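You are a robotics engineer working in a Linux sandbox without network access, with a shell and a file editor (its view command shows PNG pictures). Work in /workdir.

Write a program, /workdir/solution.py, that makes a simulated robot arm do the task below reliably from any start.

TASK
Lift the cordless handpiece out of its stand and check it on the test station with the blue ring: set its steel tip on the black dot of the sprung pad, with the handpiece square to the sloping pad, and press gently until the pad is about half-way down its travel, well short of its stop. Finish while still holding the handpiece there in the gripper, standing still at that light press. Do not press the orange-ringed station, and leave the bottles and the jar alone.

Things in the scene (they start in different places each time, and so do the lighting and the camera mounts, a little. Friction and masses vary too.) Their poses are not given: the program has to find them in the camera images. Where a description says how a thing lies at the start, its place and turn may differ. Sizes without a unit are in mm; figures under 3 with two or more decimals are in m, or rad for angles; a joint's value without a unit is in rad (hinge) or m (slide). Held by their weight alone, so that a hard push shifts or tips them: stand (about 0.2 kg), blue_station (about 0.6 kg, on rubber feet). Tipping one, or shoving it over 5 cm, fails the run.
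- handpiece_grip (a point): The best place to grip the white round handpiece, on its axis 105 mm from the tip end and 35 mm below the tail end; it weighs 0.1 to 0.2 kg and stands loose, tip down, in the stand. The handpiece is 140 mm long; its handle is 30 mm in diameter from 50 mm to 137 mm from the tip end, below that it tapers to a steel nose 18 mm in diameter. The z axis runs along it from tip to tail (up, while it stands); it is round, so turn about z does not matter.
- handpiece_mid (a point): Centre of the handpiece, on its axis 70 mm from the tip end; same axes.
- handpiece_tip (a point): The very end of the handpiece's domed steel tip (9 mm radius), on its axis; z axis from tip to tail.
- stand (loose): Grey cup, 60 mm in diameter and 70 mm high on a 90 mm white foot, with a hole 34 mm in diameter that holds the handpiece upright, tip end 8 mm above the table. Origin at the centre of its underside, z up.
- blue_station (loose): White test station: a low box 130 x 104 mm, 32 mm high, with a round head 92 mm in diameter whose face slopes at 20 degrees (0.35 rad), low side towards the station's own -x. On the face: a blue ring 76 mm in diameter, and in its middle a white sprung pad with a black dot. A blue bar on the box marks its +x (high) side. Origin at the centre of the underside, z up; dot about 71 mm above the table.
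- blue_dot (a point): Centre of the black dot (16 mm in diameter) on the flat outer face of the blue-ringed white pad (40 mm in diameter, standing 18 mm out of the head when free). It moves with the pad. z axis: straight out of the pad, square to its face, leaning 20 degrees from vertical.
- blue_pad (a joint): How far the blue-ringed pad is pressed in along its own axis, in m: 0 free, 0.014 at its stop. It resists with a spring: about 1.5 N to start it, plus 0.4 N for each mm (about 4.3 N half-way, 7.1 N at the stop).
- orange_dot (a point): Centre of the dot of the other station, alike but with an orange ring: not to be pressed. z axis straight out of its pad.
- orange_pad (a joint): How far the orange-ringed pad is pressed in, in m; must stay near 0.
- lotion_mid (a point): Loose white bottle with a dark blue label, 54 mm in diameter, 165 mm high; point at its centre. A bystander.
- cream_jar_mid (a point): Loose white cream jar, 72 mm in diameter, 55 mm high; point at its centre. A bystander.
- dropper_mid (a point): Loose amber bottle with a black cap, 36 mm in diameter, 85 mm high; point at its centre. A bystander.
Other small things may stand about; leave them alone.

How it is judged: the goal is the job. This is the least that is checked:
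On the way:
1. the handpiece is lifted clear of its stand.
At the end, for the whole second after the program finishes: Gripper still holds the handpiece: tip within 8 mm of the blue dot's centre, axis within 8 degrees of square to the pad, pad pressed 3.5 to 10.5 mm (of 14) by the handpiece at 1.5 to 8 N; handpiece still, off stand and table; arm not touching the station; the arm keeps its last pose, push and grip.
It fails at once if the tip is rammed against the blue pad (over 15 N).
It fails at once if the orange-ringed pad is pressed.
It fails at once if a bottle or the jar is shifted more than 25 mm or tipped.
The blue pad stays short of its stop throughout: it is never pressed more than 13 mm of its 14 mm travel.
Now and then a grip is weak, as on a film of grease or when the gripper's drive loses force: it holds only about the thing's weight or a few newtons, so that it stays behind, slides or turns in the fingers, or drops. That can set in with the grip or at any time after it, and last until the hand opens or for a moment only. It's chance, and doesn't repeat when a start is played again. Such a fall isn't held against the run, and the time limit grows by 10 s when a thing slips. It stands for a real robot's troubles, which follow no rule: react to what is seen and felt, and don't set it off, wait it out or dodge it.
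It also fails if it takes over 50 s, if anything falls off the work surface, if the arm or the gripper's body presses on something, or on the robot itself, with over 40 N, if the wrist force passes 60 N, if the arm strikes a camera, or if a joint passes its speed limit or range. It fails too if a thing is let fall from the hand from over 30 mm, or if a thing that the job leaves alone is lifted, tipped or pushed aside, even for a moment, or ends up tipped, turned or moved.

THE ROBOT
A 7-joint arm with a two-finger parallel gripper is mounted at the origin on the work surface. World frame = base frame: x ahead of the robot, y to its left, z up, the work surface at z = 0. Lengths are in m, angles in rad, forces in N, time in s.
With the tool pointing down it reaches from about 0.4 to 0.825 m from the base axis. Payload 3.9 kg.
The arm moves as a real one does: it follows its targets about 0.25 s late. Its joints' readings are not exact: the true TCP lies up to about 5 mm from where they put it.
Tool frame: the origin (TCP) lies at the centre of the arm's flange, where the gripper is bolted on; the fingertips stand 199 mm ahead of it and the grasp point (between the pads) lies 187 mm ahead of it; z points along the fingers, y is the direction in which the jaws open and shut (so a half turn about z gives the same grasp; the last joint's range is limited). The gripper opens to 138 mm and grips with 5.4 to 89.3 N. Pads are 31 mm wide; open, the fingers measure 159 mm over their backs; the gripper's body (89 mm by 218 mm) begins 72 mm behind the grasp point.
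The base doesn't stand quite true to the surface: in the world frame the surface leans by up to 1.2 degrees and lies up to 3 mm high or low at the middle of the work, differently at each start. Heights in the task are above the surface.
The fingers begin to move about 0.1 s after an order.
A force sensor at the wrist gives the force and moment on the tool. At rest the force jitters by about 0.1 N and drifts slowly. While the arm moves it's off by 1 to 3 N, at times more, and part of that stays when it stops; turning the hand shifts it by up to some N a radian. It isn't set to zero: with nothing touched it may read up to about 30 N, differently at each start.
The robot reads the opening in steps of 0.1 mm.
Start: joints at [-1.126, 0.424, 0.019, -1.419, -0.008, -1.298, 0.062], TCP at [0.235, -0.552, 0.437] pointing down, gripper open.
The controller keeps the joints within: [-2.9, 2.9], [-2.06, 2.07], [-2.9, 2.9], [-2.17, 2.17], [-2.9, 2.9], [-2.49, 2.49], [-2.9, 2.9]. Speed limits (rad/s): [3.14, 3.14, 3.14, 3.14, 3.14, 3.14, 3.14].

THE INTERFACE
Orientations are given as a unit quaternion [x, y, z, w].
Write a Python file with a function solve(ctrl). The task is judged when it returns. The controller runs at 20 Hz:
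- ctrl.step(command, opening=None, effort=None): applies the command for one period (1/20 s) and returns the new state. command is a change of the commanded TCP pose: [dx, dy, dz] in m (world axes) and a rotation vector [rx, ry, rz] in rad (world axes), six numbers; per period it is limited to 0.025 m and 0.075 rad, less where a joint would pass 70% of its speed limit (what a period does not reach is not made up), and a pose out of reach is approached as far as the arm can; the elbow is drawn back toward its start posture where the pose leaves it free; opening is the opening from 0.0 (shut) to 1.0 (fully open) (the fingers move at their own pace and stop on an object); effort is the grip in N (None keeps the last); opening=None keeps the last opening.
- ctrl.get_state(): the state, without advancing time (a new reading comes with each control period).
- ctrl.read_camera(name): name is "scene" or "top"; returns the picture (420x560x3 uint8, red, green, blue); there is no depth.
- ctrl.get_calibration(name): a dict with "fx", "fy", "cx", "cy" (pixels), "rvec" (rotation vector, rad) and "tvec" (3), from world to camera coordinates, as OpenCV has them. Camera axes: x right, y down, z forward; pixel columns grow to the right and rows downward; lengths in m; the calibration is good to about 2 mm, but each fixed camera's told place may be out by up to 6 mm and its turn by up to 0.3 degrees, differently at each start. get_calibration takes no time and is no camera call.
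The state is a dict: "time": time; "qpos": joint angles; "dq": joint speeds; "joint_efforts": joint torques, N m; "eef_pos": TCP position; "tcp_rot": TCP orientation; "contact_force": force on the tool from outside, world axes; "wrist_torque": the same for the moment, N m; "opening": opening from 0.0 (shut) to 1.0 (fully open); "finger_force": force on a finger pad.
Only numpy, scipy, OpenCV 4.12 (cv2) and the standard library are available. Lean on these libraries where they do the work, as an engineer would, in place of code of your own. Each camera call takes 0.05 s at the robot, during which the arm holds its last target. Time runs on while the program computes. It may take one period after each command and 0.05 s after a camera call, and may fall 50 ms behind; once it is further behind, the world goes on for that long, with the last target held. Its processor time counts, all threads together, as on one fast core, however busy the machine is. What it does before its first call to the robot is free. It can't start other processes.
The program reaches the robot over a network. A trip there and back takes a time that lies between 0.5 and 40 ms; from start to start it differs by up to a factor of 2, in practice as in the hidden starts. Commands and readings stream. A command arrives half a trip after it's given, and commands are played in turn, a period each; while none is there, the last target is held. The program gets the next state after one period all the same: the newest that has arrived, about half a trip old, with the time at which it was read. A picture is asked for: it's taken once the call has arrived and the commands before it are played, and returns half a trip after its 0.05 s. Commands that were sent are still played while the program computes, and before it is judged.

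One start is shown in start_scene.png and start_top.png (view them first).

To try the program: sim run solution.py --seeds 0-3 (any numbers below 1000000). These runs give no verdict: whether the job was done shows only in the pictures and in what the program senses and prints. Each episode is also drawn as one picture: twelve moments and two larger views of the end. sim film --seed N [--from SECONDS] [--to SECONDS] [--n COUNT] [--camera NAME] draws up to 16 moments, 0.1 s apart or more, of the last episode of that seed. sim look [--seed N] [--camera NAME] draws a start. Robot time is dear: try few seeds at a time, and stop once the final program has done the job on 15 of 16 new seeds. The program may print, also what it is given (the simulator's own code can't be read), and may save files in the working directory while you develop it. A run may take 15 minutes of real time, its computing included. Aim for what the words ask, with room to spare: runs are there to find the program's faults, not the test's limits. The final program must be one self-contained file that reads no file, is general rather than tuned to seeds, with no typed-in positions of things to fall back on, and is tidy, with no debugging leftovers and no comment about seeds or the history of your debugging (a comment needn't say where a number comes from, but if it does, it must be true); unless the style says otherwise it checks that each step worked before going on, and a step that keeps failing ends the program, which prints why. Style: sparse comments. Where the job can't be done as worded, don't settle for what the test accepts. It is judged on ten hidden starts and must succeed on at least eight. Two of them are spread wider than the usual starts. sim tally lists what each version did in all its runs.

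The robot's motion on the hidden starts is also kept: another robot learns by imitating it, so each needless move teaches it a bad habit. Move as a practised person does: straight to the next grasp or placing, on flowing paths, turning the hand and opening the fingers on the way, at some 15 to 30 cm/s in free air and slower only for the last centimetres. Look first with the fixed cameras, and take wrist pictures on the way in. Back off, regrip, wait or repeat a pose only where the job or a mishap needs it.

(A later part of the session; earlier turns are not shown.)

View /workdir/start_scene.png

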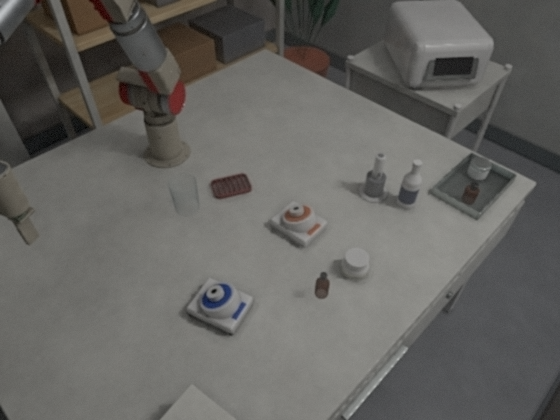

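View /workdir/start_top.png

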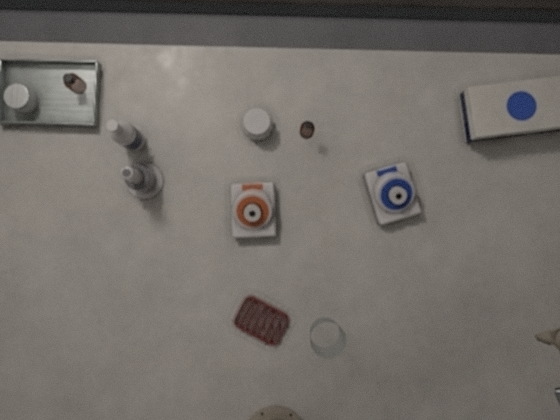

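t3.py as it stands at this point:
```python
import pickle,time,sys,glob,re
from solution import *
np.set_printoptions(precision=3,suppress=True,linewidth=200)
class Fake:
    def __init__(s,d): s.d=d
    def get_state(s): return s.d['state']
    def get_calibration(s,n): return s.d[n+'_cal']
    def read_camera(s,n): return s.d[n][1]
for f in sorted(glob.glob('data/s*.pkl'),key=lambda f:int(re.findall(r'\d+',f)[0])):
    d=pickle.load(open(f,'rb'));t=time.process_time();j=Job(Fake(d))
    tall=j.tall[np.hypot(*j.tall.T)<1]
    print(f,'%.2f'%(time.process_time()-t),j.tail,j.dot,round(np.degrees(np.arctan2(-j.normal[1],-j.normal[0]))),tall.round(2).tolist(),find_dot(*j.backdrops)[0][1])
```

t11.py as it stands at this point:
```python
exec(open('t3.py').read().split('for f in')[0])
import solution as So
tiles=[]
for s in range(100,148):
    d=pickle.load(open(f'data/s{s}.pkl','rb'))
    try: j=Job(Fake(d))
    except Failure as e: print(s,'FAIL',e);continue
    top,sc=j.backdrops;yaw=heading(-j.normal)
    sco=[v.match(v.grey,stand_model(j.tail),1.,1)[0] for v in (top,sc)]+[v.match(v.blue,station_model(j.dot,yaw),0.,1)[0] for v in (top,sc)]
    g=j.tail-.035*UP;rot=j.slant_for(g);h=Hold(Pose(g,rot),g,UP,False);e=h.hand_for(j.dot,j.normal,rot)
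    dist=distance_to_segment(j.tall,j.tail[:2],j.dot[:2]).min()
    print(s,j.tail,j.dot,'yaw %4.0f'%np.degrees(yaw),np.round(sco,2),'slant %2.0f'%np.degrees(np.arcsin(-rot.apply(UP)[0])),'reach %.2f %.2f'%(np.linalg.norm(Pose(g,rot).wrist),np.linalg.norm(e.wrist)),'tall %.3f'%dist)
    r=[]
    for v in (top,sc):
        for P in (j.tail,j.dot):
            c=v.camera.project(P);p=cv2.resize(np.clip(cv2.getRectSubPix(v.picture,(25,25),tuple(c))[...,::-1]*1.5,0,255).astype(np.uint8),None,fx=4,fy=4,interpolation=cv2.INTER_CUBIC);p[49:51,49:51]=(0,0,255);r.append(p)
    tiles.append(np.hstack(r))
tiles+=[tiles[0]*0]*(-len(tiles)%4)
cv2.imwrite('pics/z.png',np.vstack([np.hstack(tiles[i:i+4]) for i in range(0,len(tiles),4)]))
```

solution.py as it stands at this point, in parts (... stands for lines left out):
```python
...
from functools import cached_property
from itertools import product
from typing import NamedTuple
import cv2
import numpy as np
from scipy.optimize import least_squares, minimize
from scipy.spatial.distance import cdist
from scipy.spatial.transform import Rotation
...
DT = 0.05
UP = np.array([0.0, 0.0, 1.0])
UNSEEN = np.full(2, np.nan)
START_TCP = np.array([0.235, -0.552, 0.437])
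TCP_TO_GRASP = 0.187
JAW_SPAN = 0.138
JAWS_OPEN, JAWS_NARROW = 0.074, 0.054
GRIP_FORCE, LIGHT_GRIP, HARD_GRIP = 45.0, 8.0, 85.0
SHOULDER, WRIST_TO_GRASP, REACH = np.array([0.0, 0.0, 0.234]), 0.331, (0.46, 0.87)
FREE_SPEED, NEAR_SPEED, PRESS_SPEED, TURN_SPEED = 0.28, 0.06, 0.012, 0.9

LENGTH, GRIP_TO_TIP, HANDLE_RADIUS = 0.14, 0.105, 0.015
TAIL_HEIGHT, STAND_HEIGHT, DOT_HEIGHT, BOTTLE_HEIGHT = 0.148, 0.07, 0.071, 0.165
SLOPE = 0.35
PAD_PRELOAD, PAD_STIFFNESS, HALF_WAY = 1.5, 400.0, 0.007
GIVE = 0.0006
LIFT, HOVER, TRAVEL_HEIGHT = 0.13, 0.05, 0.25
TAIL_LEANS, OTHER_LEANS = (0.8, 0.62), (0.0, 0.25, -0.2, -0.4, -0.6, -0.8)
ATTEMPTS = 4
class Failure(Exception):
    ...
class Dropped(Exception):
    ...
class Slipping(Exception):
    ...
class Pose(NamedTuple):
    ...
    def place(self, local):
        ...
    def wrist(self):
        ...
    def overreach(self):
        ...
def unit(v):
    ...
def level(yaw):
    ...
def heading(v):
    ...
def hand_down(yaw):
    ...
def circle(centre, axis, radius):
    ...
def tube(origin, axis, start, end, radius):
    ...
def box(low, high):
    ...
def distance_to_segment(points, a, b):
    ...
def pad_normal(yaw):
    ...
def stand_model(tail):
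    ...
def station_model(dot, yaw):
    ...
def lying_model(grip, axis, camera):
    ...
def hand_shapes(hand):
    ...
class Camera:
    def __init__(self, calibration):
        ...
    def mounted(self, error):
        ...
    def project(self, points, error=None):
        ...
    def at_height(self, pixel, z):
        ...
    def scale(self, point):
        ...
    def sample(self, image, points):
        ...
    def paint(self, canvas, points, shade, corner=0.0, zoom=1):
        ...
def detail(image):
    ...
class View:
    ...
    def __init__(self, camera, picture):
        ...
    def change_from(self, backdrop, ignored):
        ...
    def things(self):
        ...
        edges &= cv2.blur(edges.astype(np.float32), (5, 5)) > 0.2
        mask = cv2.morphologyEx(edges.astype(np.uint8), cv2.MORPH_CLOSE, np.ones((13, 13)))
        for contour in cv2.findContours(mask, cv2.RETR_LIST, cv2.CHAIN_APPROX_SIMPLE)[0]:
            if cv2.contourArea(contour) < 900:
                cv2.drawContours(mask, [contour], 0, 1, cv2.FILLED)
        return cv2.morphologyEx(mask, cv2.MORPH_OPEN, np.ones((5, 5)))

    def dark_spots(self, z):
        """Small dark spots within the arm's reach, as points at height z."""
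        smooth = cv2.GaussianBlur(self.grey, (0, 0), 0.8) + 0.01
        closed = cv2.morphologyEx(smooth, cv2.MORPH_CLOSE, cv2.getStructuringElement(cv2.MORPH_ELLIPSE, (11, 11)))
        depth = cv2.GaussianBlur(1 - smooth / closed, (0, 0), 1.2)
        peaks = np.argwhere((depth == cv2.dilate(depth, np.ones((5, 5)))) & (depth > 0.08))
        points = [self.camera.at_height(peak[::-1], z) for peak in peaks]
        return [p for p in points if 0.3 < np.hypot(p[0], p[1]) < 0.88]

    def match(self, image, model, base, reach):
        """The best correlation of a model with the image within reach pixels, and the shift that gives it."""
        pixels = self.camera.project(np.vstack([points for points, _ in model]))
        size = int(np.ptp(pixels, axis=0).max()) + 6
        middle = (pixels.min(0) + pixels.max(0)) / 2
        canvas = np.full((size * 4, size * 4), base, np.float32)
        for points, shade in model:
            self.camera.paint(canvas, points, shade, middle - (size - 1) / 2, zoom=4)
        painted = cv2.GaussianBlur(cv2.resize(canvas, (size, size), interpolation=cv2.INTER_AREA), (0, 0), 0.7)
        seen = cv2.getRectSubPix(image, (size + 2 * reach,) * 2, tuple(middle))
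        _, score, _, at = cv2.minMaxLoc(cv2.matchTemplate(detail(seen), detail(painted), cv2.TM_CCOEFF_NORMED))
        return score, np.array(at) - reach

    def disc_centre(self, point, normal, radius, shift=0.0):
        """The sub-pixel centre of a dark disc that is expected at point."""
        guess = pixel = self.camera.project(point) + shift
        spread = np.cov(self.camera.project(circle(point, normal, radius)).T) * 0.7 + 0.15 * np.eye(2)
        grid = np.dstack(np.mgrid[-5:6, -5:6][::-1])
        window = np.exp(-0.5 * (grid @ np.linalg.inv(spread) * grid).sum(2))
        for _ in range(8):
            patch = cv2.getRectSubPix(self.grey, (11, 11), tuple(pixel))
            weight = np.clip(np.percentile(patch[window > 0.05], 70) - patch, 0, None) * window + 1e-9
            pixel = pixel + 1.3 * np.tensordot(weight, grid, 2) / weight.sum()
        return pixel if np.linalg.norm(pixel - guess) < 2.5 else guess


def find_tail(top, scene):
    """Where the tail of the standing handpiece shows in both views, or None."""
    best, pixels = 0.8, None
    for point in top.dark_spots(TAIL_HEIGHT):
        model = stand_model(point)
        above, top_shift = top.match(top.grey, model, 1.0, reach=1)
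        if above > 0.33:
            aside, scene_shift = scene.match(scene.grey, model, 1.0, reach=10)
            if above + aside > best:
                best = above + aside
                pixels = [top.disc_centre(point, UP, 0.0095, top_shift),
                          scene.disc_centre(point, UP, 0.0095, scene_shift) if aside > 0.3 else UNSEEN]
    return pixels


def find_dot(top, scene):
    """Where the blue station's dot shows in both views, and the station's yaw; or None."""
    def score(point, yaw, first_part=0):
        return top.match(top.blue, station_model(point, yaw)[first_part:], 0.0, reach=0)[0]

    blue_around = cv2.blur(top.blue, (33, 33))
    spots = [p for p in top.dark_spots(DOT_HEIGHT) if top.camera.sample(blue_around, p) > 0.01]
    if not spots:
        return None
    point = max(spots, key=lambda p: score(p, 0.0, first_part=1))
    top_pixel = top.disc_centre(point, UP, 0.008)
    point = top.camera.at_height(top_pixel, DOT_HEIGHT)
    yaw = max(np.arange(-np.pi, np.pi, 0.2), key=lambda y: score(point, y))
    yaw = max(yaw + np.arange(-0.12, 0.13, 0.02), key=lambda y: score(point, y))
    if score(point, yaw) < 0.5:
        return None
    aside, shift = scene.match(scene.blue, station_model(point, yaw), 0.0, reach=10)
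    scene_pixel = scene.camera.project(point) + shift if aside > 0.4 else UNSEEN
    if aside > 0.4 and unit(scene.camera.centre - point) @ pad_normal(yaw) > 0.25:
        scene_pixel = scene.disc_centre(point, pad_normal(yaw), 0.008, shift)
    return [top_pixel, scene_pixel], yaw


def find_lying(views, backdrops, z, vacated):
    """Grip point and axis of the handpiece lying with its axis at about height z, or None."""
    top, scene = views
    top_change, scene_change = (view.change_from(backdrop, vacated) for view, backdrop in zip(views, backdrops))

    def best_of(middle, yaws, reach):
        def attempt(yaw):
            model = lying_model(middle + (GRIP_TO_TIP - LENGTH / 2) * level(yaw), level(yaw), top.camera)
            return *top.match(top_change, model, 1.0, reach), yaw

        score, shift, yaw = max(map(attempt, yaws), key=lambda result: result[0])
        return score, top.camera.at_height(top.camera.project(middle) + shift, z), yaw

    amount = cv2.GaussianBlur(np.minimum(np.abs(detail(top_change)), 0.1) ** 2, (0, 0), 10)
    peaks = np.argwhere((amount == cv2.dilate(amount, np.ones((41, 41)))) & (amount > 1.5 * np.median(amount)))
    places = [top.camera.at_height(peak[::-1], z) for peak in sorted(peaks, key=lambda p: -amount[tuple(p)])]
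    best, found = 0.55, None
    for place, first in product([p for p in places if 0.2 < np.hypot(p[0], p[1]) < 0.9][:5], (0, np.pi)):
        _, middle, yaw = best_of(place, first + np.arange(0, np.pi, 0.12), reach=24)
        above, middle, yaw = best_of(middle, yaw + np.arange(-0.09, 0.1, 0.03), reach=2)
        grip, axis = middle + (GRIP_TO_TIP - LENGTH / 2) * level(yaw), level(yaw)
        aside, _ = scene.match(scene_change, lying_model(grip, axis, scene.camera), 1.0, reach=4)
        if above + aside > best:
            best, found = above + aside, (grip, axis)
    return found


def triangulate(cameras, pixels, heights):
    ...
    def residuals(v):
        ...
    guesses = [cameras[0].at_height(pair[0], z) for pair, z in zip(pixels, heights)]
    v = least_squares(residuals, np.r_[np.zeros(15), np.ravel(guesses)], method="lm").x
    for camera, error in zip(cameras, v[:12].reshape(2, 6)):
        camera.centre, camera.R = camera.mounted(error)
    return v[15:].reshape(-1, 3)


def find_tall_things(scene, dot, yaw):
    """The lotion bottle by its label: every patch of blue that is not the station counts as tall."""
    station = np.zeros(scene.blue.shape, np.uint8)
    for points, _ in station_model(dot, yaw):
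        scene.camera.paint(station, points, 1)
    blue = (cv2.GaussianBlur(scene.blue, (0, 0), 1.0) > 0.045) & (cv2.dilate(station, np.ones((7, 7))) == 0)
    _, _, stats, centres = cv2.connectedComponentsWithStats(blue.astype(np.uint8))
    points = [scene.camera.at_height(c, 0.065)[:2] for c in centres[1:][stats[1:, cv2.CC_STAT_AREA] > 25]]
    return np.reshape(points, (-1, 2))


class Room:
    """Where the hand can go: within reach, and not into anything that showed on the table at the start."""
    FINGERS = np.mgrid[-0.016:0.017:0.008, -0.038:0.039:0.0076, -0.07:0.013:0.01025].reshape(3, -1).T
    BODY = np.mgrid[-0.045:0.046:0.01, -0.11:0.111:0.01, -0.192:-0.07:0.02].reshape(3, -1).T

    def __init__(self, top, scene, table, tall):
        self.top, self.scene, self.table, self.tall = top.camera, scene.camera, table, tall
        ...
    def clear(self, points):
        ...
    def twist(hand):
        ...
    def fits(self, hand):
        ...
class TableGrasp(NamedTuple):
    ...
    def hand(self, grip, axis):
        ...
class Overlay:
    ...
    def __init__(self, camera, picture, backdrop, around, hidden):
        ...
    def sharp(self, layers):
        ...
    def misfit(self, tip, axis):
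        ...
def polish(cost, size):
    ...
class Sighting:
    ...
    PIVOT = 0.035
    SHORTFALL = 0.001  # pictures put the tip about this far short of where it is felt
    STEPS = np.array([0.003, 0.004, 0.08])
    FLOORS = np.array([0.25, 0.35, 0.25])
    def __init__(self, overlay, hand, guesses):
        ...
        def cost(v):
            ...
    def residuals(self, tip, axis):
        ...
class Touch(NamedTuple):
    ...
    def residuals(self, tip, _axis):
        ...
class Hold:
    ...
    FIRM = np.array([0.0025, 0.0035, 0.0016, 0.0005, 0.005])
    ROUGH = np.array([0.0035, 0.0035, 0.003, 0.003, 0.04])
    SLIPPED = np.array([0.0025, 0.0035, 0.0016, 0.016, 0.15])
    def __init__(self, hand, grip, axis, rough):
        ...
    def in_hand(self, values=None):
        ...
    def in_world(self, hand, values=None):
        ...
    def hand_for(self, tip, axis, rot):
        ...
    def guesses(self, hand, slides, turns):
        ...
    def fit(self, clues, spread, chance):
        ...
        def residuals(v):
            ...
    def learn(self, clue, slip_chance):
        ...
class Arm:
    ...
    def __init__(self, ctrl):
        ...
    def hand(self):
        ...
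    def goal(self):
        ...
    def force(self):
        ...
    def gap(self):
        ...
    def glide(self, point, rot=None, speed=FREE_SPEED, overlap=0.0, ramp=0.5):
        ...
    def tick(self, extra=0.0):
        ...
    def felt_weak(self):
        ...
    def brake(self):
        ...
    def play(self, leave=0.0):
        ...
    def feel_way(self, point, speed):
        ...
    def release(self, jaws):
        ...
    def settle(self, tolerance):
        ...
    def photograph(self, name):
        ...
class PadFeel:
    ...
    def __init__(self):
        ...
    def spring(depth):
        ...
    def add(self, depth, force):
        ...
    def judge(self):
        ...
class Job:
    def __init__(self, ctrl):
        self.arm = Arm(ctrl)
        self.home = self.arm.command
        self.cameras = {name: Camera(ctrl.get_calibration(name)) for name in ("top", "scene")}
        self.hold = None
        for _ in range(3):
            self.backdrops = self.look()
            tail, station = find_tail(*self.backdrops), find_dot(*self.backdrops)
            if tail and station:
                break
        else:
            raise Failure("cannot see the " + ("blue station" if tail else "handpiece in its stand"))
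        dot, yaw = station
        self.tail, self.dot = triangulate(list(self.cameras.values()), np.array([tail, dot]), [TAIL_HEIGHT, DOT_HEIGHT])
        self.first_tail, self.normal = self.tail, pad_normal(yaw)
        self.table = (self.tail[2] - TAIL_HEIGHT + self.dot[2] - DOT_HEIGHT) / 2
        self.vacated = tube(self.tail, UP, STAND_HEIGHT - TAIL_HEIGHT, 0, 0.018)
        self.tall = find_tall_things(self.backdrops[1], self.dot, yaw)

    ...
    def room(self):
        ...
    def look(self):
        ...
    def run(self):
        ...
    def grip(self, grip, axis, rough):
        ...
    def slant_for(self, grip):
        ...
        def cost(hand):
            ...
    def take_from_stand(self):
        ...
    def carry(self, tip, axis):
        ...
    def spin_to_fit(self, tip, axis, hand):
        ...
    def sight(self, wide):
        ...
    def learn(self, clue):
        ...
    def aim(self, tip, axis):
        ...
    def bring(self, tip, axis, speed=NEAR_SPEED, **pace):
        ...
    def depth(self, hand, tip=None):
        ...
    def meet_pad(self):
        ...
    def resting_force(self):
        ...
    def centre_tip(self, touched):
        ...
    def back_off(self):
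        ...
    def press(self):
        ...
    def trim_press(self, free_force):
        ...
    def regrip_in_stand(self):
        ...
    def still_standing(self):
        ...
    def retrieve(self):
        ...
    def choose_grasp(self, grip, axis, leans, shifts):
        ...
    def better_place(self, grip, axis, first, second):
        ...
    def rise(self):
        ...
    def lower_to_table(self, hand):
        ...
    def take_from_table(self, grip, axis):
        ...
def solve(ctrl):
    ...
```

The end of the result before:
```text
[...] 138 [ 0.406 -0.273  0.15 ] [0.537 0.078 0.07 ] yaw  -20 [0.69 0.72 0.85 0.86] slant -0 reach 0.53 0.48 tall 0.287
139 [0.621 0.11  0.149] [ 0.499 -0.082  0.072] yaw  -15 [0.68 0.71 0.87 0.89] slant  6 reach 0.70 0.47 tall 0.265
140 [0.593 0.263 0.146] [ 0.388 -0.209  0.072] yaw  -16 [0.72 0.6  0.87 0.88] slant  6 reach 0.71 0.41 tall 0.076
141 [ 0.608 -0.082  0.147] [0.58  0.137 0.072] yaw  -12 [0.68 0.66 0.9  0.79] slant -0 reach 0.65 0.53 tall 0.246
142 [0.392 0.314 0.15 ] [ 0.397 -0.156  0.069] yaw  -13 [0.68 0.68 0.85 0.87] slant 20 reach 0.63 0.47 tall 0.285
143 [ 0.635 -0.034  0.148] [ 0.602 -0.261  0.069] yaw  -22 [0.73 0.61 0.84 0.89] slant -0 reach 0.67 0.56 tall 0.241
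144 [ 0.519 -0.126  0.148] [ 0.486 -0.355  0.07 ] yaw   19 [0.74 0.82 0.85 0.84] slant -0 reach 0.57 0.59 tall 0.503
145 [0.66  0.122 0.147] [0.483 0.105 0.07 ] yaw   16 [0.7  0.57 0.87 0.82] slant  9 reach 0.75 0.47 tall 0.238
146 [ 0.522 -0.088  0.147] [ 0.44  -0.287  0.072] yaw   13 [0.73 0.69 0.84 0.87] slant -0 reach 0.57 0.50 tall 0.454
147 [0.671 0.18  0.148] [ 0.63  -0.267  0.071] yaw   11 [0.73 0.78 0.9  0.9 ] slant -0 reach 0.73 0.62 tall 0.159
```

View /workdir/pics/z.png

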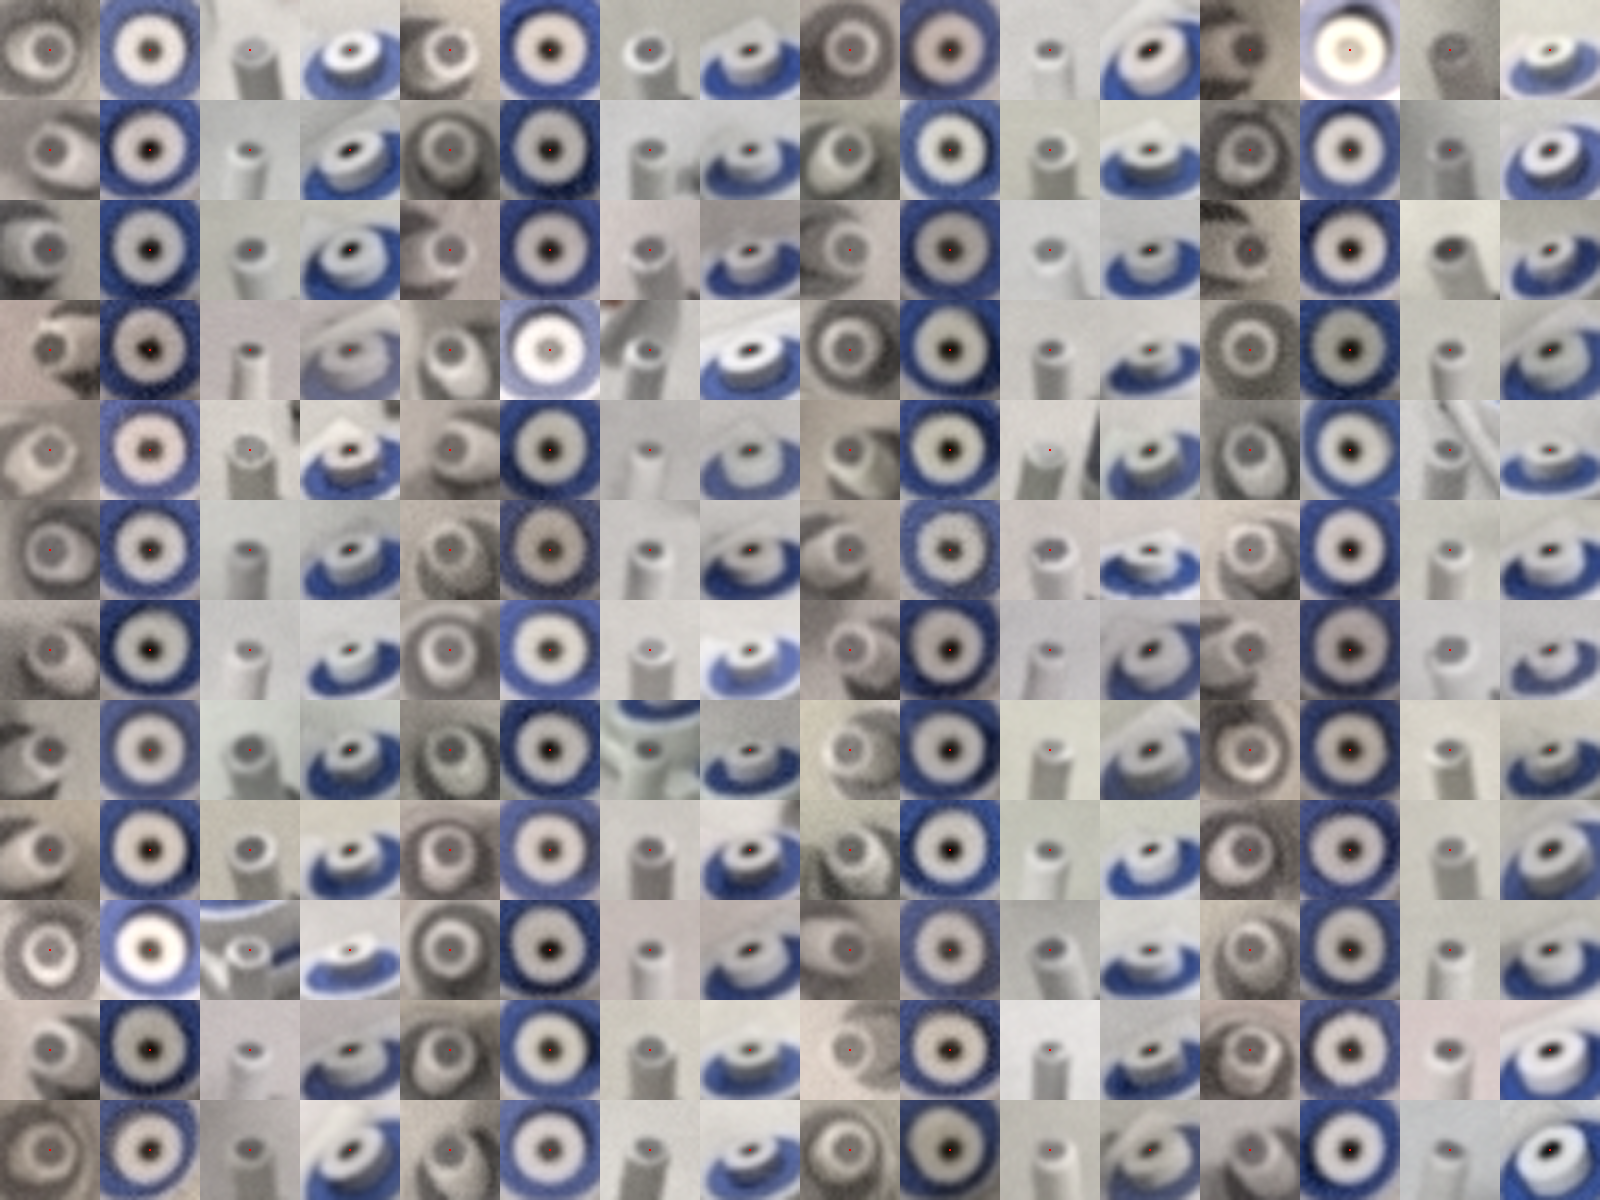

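```bash
cd /workdir; python3 - <<'E'
s=open('solution.py').read()
def rep(a,b,n=1):
    global s
    assert s.count(a)>=1,a
    s=s.replace(a,b,n)
def between(a,b,new):
    global s
    i=s.index(a);j=s.index(b,i);s=s[:i]+new+s[j:]
between('    def dark_spots(self','    def match(self','''    def peaks(self, image, spacing, floor, z):
        """Local maxima around the robot, strongest first, as points at height z."""
        found = np.argwhere((image == cv2.dilate(image, np.ones((spacing, spacing)))) & (image > floor))
        points = [self.camera.at_height(peak[::-1], z) for peak in sorted(found, key=lambda p: -image[tuple(p)])]
        return [p for p in points if 0.22 < np.hypot(p[0], p[1]) < 0.9]

    def dark_spots(self, z):
        smooth = cv2.GaussianBlur(self.grey, (0, 0), 0.8) + 0.01
        closed = cv2.morphologyEx(smooth, cv2.MORPH_CLOSE, cv2.getStructuringElement(cv2.MORPH_ELLIPSE, (11, 11)))
        return self.peaks(cv2.GaussianBlur(1 - smooth / closed, (0, 0), 1.2), 5, 0.08, z)

''')
rep('''        """The sub-pixel centre of a dark disc that is expected at point."""''','''        """The sub-pixel centre of a dark disc that is expected at point; if glare hides it, the expected pixel."""''')
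rep('''        return pixel if np.linalg.norm(pixel - guess) < 2.5 else guess''','''        dark = patch[5, 5] < 0.92 * np.percentile(patch[window > 0.05], 70)
        return pixel if dark and np.linalg.norm(pixel - guess) < 2.2 else guess''')
between('def find_tail','def find_lying','''def find_tail(top, scene):
    """Where the tail of the standing handpiece shows in both views, or None."""
    best, pixels = 0.8, None
    spots = top.dark_spots(TAIL_HEIGHT)
    # The tail's cap is one of the spots, unless glare hides it: then the spots on the cup must do.
    for reach in (1, 12):
        for spot in spots:
            above, shift = top.match(top.grey, stand_model(spot), 1.0, reach)
            if above < 0.33:
                continue
            point = top.camera.at_height(top.camera.project(spot) + shift, TAIL_HEIGHT)
            aside, shift = scene.match(scene.grey, stand_model(point), 1.0, reach=10)
            if above + aside > best:
                best = above + aside
                pixels = [top.disc_centre(point, UP, 0.0095),
                          scene.disc_centre(point, UP, 0.0095, shift) if aside > 0.3 else UNSEEN]
        if best > 1.0:
            break
    return pixels


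def find_dot(top, scene):
    """Where the blue station's dot shows in both views, and the station's yaw; or None."""
    def fit(point, yaw, reach, first_part=0):
        score, shift = top.match(top.blue, station_model(point, yaw)[first_part:], 0.0, reach)
        return score, top.camera.at_height(top.camera.project(point) + shift, DOT_HEIGHT), yaw

    def best(fits):
        return max(fits, key=lambda result: result[0])

    patches = top.peaks(cv2.GaussianBlur(top.blue, (0, 0), 10), 21, 0.01, DOT_HEIGHT)[:8]
    if not patches:
        return None
    _, point, _ = best(fit(patch, 0.0, reach=18, first_part=1) for patch in patches)
    _, point, yaw = best(fit(point, yaw, reach=4) for yaw in np.arange(-np.pi, np.pi, 0.2))
    top_pixel = top.disc_centre(point, UP, 0.008)
    point = top.camera.at_height(top_pixel, DOT_HEIGHT)
    above, _, yaw = best(fit(point, yaw + turn, reach=0) for turn in np.arange(-0.16, 0.17, 0.02))
    if above < 0.45:
        return None
    aside, shift = scene.match(scene.blue, station_model(point, yaw), 0.0, reach=10)
    scene_pixel = scene.camera.project(point) + shift if aside > 0.4 else UNSEEN
    if aside > 0.4 and unit(scene.camera.centre - point) @ pad_normal(yaw) > 0.25:
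        scene_pixel = scene.disc_centre(point, pad_normal(yaw), 0.008, shift)
    return [top_pixel, scene_pixel], yaw


''')
between('    peaks = np.argwhere((amount','        _, middle, yaw = best_of(place','''    best, found = 0.55, None
    for place, first in product(top.peaks(amount, 41, 1.5 * np.median(amount), z)[:5], (0, np.pi)):
''')
between('def find_tall_things','class Room:','''def find_tall_things(scene, known):
    """The lotion bottle by its label: every patch of blue outside the known models counts as tall."""
    covered = np.zeros(scene.blue.shape, np.uint8)
    for points, _ in known:
        scene.camera.paint(covered, points, 1)
    blue = (cv2.GaussianBlur(scene.blue, (0, 0), 1.0) > 0.045) & (cv2.dilate(covered, np.ones((7, 7))) == 0)
    _, _, stats, centres = cv2.connectedComponentsWithStats(blue.astype(np.uint8))
    points = [scene.camera.at_height(c, LABEL_HEIGHT)[:2] for c in centres[1:][stats[1:, cv2.CC_STAT_AREA] > 25]]
    return np.reshape(points, (-1, 2))


''')
rep('find_tall_things(self.backdrops[1], self.dot, yaw)','find_tall_things(self.backdrops[1], station_model(self.dot, yaw) + stand_model(self.tail)[2:])')
rep('TAIL_HEIGHT, STAND_HEIGHT, DOT_HEIGHT, BOTTLE_HEIGHT = 0.148, 0.07, 0.071, 0.165','TAIL_HEIGHT, STAND_HEIGHT, DOT_HEIGHT = 0.148, 0.07, 0.071\nBOTTLE_HEIGHT, LABEL_HEIGHT = 0.165, 0.04')
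open('solution.py','w').write(s)
E
export OMP_NUM_THREADS=1 OPENBLAS_NUM_THREADS=1; python3 t11.py | cut -c1-150 | awk '{print}' | grep -E 'FAIL|^(101|103|108|113|118|132|134|136|140) '; python3 t3.py | cut -c1-80
cat > t12.py <<'E'
exec(open('t3.py').read().split('for f in')[0])
tiles=[]
for s in (140,119,118,126,133,117,113,5):
    d=pickle.load(open(f'data/s{s}.pkl','rb'));j=Job(Fake(d));top=j.backdrops[0];c=np.rint(top.camera.project(np.array([.63,.29,.05])))
    p=cv2.resize(np.clip(cv2.getRectSubPix(top.picture,(121,121),tuple(c))[...,::-1]*1.5,0,255).astype(np.uint8),None,fx=3.5,fy=3.5,interpolation=cv2.INTER_CUBIC)
    for t in j.tall:
        for z,r in ((0,.027),(.165,.011)):
            for q in (top.camera.project(circle(np.r_[t,z],UP,r))-c+60.5)*3.5: cv2.circle(p,tuple(np.clip(q,-99,999).round().astype(int).tolist()),1,(0,0,255),-1)
    cv2.putText(p,'%d %.3f'%(s,np.linalg.norm(j.tall-j.tail[:2],axis=1).min()),(5,20),0,.7,(0,0,0),2);tiles.append(p)
cv2.imwrite('pics/z.png',np.vstack([np.hstack(tiles[:4]),np.hstack(tiles[4:])]))
E
python3 t12.py
```

View /workdir/pics/z.png

```text
101 [ 0.578 -0.229  0.149] [0.55  0.003 0.07 ] yaw   -8 [0.7  0.69 0.89 0.86] slant -0 reach 0.66 0.47 tall 0.411
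103 [ 0.491 -0.313  0.145] [0.449 0.285 0.071] yaw    9 [0.67 0.66 0.75 0.82] slant -0 reach 0.62 0.47 tall 0.182
108 [ 0.453 -0.25   0.148] [ 0.594 -0.064  0.072] yaw   22 [0.65 0.69 0.89 0.87] slant -0 reach 0.56 0.53 tall 0.471
113 [0.644 0.145 0.151] [ 0.491 -0.276  0.07 ] yaw  -18 [0.73 0.63 0.86 0.84] slant -0 reach 0.69 0.48 tall 0.171
118 [0.662 0.237 0.15 ] [0.456 0.031 0.069] yaw   25 [0.72 0.43 0.9  0.85] slant 11 reach 0.79 0.47 tall 0.144
132 [ 0.57  -0.255  0.15 ] [0.528 0.191 0.071] yaw   24 [0.76 0.71 0.87 0.86] slant -0 reach 0.66 0.48 tall 0.227
134 [0.655 0.141 0.147] [0.468 0.079 0.072] yaw    9 [0.71 0.72 0.92 0.89] slant 11 reach 0.76 0.47 tall 0.242
136 [0.541 0.022 0.148] [0.414 0.142 0.07 ] yaw  -16 [0.8  0.46 0.85 0.71] slant 11 reach 0.64 0.46 tall 0.287
140 [0.593 0.263 0.146] [ 0.388 -0.209  0.072] yaw  -16 [0.72 0.6  0.87 0.88] slant  6 reach 0.71 0.41 tall 0.092
data/s0.pkl 0.24 [ 0.542 -0.242  0.147] [0.656 0.128 0.074] 14 [[0.78, 0.53], [0
data/s1.pkl 0.21 [0.537 0.101 0.146] [ 0.563 -0.158  0.07 ] -5 [[0.64, 0.38]] [2
data/s2.pkl 0.22 [0.539 0.185 0.149] [0.634 0.045 0.072] -24 [[0.68, 0.34], [0.8
data/s3.pkl 0.20 [ 0.51  -0.057  0.147] [ 0.59  -0.2    0.071] -17 [[0.67, 0.39]
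data/s4.pkl 0.20 [0.576 0.155 0.149] [ 0.499 -0.082  0.072] -20 [[0.71, 0.3]] [2
data/s5.pkl 0.20 [ 0.403 -0.236  0.143] [0.548 0.31  0.075] -25 [[0.78, 0.52], [
data/s6.pkl 0.18 [ 0.564 -0.13   0.148] [0.623 0.179 0.071] -10 [[0.72, 0.32]] [
data/s7.pkl 0.20 [ 0.491 -0.256  0.147] [0.508 0.021 0.073] 19 [[0.71, 0.34]] [2
data/s8.pkl 0.23 [0.505 0.302 0.145] [ 0.598 -0.313  0.072] -7 [[0.79, 0.51], [0
data/s9.pkl 0.22 [ 0.372 -0.311  0.149] [ 0.498 -0.053  0.072] 24 [[0.79, 0.52],
data/s10.pkl 0.21 [ 0.441 -0.28   0.148] [ 0.595 -0.061  0.071] 19 [[0.79, 0.53]
data/s11.pkl 0.20 [0.463 0.134 0.146] [ 0.465 -0.323  0.072] -21 [[0.62, 0.34], 
data/s12.pkl 0.22 [ 0.639 -0.31   0.149] [ 0.464 -0.09   0.069] -23 [[0.74, 0.38
data/s13.pkl 0.17 [ 0.595 -0.3    0.148] [ 0.434 -0.072  0.071] -28 [[0.67, 0.41
data/s14.pkl 0.20 [0.504 0.071 0.148] [ 0.441 -0.292  0.072] 13 [[0.71, 0.37]] [
data/s15.pkl 0.17 [0.475 0.181 0.15 ] [ 0.55  -0.227  0.068] -8 [[0.63, 0.4]] [2
data/s100.pkl 0.21 [ 0.439 -0.162  0.151] [0.676 0.181 0.069] 23 [[0.64, 0.4]] [
data/s101.pkl 0.22 [ 0.578 -0.229  0.149] [0.55  0.003 0.07 ] -8 [[0.13, 0.73], 
data/s102.pkl 0.19 [ 0.451 -0.052  0.149] [ 0.631 -0.314  0.071] 4 [[0.61, 0.35]
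data/s103.pkl 0.20 [ 0.491 -0.313  0.145] [0.449 0.285 0.071] 9 [[0.59, 0.4]] [3
data/s104.pkl 0.20 [0.561 0.241 0.148] [ 0.448 -0.308  0.069] -5 [[0.69, 0.38]] 
data/s105.pkl 0.20 [0.552 0.019 0.149] [0.555 0.175 0.072] 1 [[0.69, 0.4], [0.87
data/s106.pkl 0.20 [ 0.599 -0.16   0.146] [0.677 0.136 0.073] -17 [[-0.7, 0.62],
data/s107.pkl 0.20 [ 0.518 -0.086  0.148] [ 0.616 -0.     0.071] 27 [[0.77, 0.57
data/s108.pkl 0.21 [ 0.453 -0.25   0.148] [ 0.594 -0.064  0.072] 22 [[-0.42, 0.7
data/s109.pkl 0.22 [ 0.534 -0.289  0.153] [0.479 0.127 0.069] -1 [[0.65, 0.35], 
data/s110.pkl 0.22 [ 0.435 -0.243  0.145] [0.623 0.327 0.071] 10 [[0.78, 0.37]] 
data/s111.pkl 0.20 [ 0.421 -0.33   0.151] [0.384 0.21  0.07 ] 26 [[0.79, 0.5], [
data/s112.pkl 0.22 [0.384 0.313 0.144] [ 0.551 -0.233  0.073] -14 [[0.63, 0.34]]
data/s113.pkl 0.20 [0.644 0.145 0.151] [ 0.491 -0.276  0.07 ] -18 [[0.69, 0.31],
data/s114.pkl 0.18 [0.424 0.074 0.149] [0.436 0.232 0.072] 0 [[-0.37, 0.75], [-0
data/s115.pkl 0.20 [0.446 0.02  0.146] [ 0.539 -0.249  0.07 ] -5 [[-0.21, 0.87],
data/s116.pkl 0.21 [ 0.605 -0.161  0.147] [0.559 0.011 0.071] 2 [[0.67, 0.35]] [
data/s117.pkl 0.20 [0.522 0.261 0.15 ] [0.601 0.035 0.07 ] -7 [[0.63, 0.38], [0.
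data/s118.pkl 0.20 [0.662 0.237 0.15 ] [0.456 0.031 0.069] 25 [[0.79, 0.5], [0.6
data/s119.pkl 0.20 [0.653 0.08  0.148] [0.602 0.262 0.071] -28 [[0.76, 0.55], [0
data/s120.pkl 0.20 [0.49  0.163 0.146] [ 0.484 -0.061  0.072] -8 [[0.63, 0.33]] 
data/s121.pkl 0.20 [0.613 0.133 0.148] [ 0.49  -0.039  0.071] -7 [[0.64, 0.35]] 
data/s122.pkl 0.22 [ 0.547 -0.235  0.148] [0.589 0.173 0.07 ] -25 [[-0.38, 0.69]
data/s123.pkl 0.21 [0.608 0.143 0.149] [ 0.574 -0.025  0.071] -13 [[0.64, 0.35],
data/s124.pkl 0.20 [0.647 0.141 0.148] [0.452 0.167 0.073] 4 [[0.65, 0.35]] [294
data/s125.pkl 0.21 [0.55  0.011 0.148] [0.518 0.319 0.07 ] 22 [[0.78, 0.53], [0.
data/s126.pkl 0.21 [0.59  0.324 0.146] [ 0.475 -0.22   0.075] 25 [[0.7, 0.36], [
data/s127.pkl 0.23 [ 0.575 -0.312  0.148] [0.398 0.287 0.072] 18 [[0.62, 0.35]] 
data/s128.pkl 0.22 [ 0.63  -0.299  0.148] [0.576 0.128 0.071] 19 [[0.64, 0.37], 
data/s129.pkl 0.20 [0.646 0.095 0.148] [0.563 0.231 0.071] -7 [[0.77, 0.53], [0.
data/s130.pkl 0.21 [0.512 0.238 0.15 ] [ 0.559 -0.253  0.071] 1 [[0.63, 0.41], [
data/s131.pkl 0.19 [ 0.43  -0.103  0.148] [0.571 0.197 0.071] 4 [[0.62, 0.38]] [
data/s132.pkl 0.21 [ 0.57  -0.255  0.15 ] [0.528 0.191 0.071] 24 [[-0.39, 0.71],
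data/s133.pkl 0.20 [ 0.587 -0.041  0.148] [0.648 0.171 0.071] 22 [[0.62, 0.31]] 
data/s134.pkl 0.20 [0.655 0.141 0.147] [0.468 0.079 0.072] 9 [[0.59, 0.37], [0.9
data/s135.pkl 0.20 [ 0.51  -0.119  0.148] [ 0.621 -0.324  0.073] 0 [[0.79, 0.5],
data/s136.pkl 0.18 [0.541 0.022 0.148] [0.414 0.142 0.07 ] -16 [[0.62, 0.34]] [2
data/s137.pkl 0.22 [0.454 0.086 0.147] [ 0.365 -0.274  0.071] -9 [[0.63, 0.37]] 
data/s138.pkl 0.19 [ 0.406 -0.273  0.15 ] [0.537 0.078 0.07 ] -20 [[-0.39, 0.7],
data/s139.pkl 0.21 [0.621 0.11  0.149] [ 0.499 -0.082  0.072] -15 [[-0.77, 0.15]
data/s140.pkl 0.22 [0.593 0.263 0.146] [ 0.388 -0.209  0.072] -16 [[0.77, 0.52],
data/s141.pkl 0.23 [ 0.608 -0.082  0.147] [0.58  0.137 0.072] -12 [[-0.42, 0.75]
data/s142.pkl 0.21 [0.392 0.314 0.15 ] [ 0.397 -0.156  0.069] -13 [[0.66, 0.36]]
data/s143.pkl 0.21 [ 0.635 -0.034  0.148] [ 0.602 -0.261  0.069] -22 [[-0.6, 0.1
data/s144.pkl 0.21 [ 0.519 -0.126  0.148] [ 0.486 -0.355  0.07 ] 19 [[0.63, 0.39
data/s145.pkl 0.20 [0.66  0.122 0.147] [0.483 0.105 0.07 ] 16 [[0.61, 0.38]] [28
data/s146.pkl 0.20 [ 0.522 -0.088  0.147] [ 0.44  -0.287  0.072] 13 [[0.77, 0.51
data/s147.pkl 0.19 [0.671 0.18  0.148] [ 0.63  -0.267  0.071] 11 [[0.7, 0.36], [
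```

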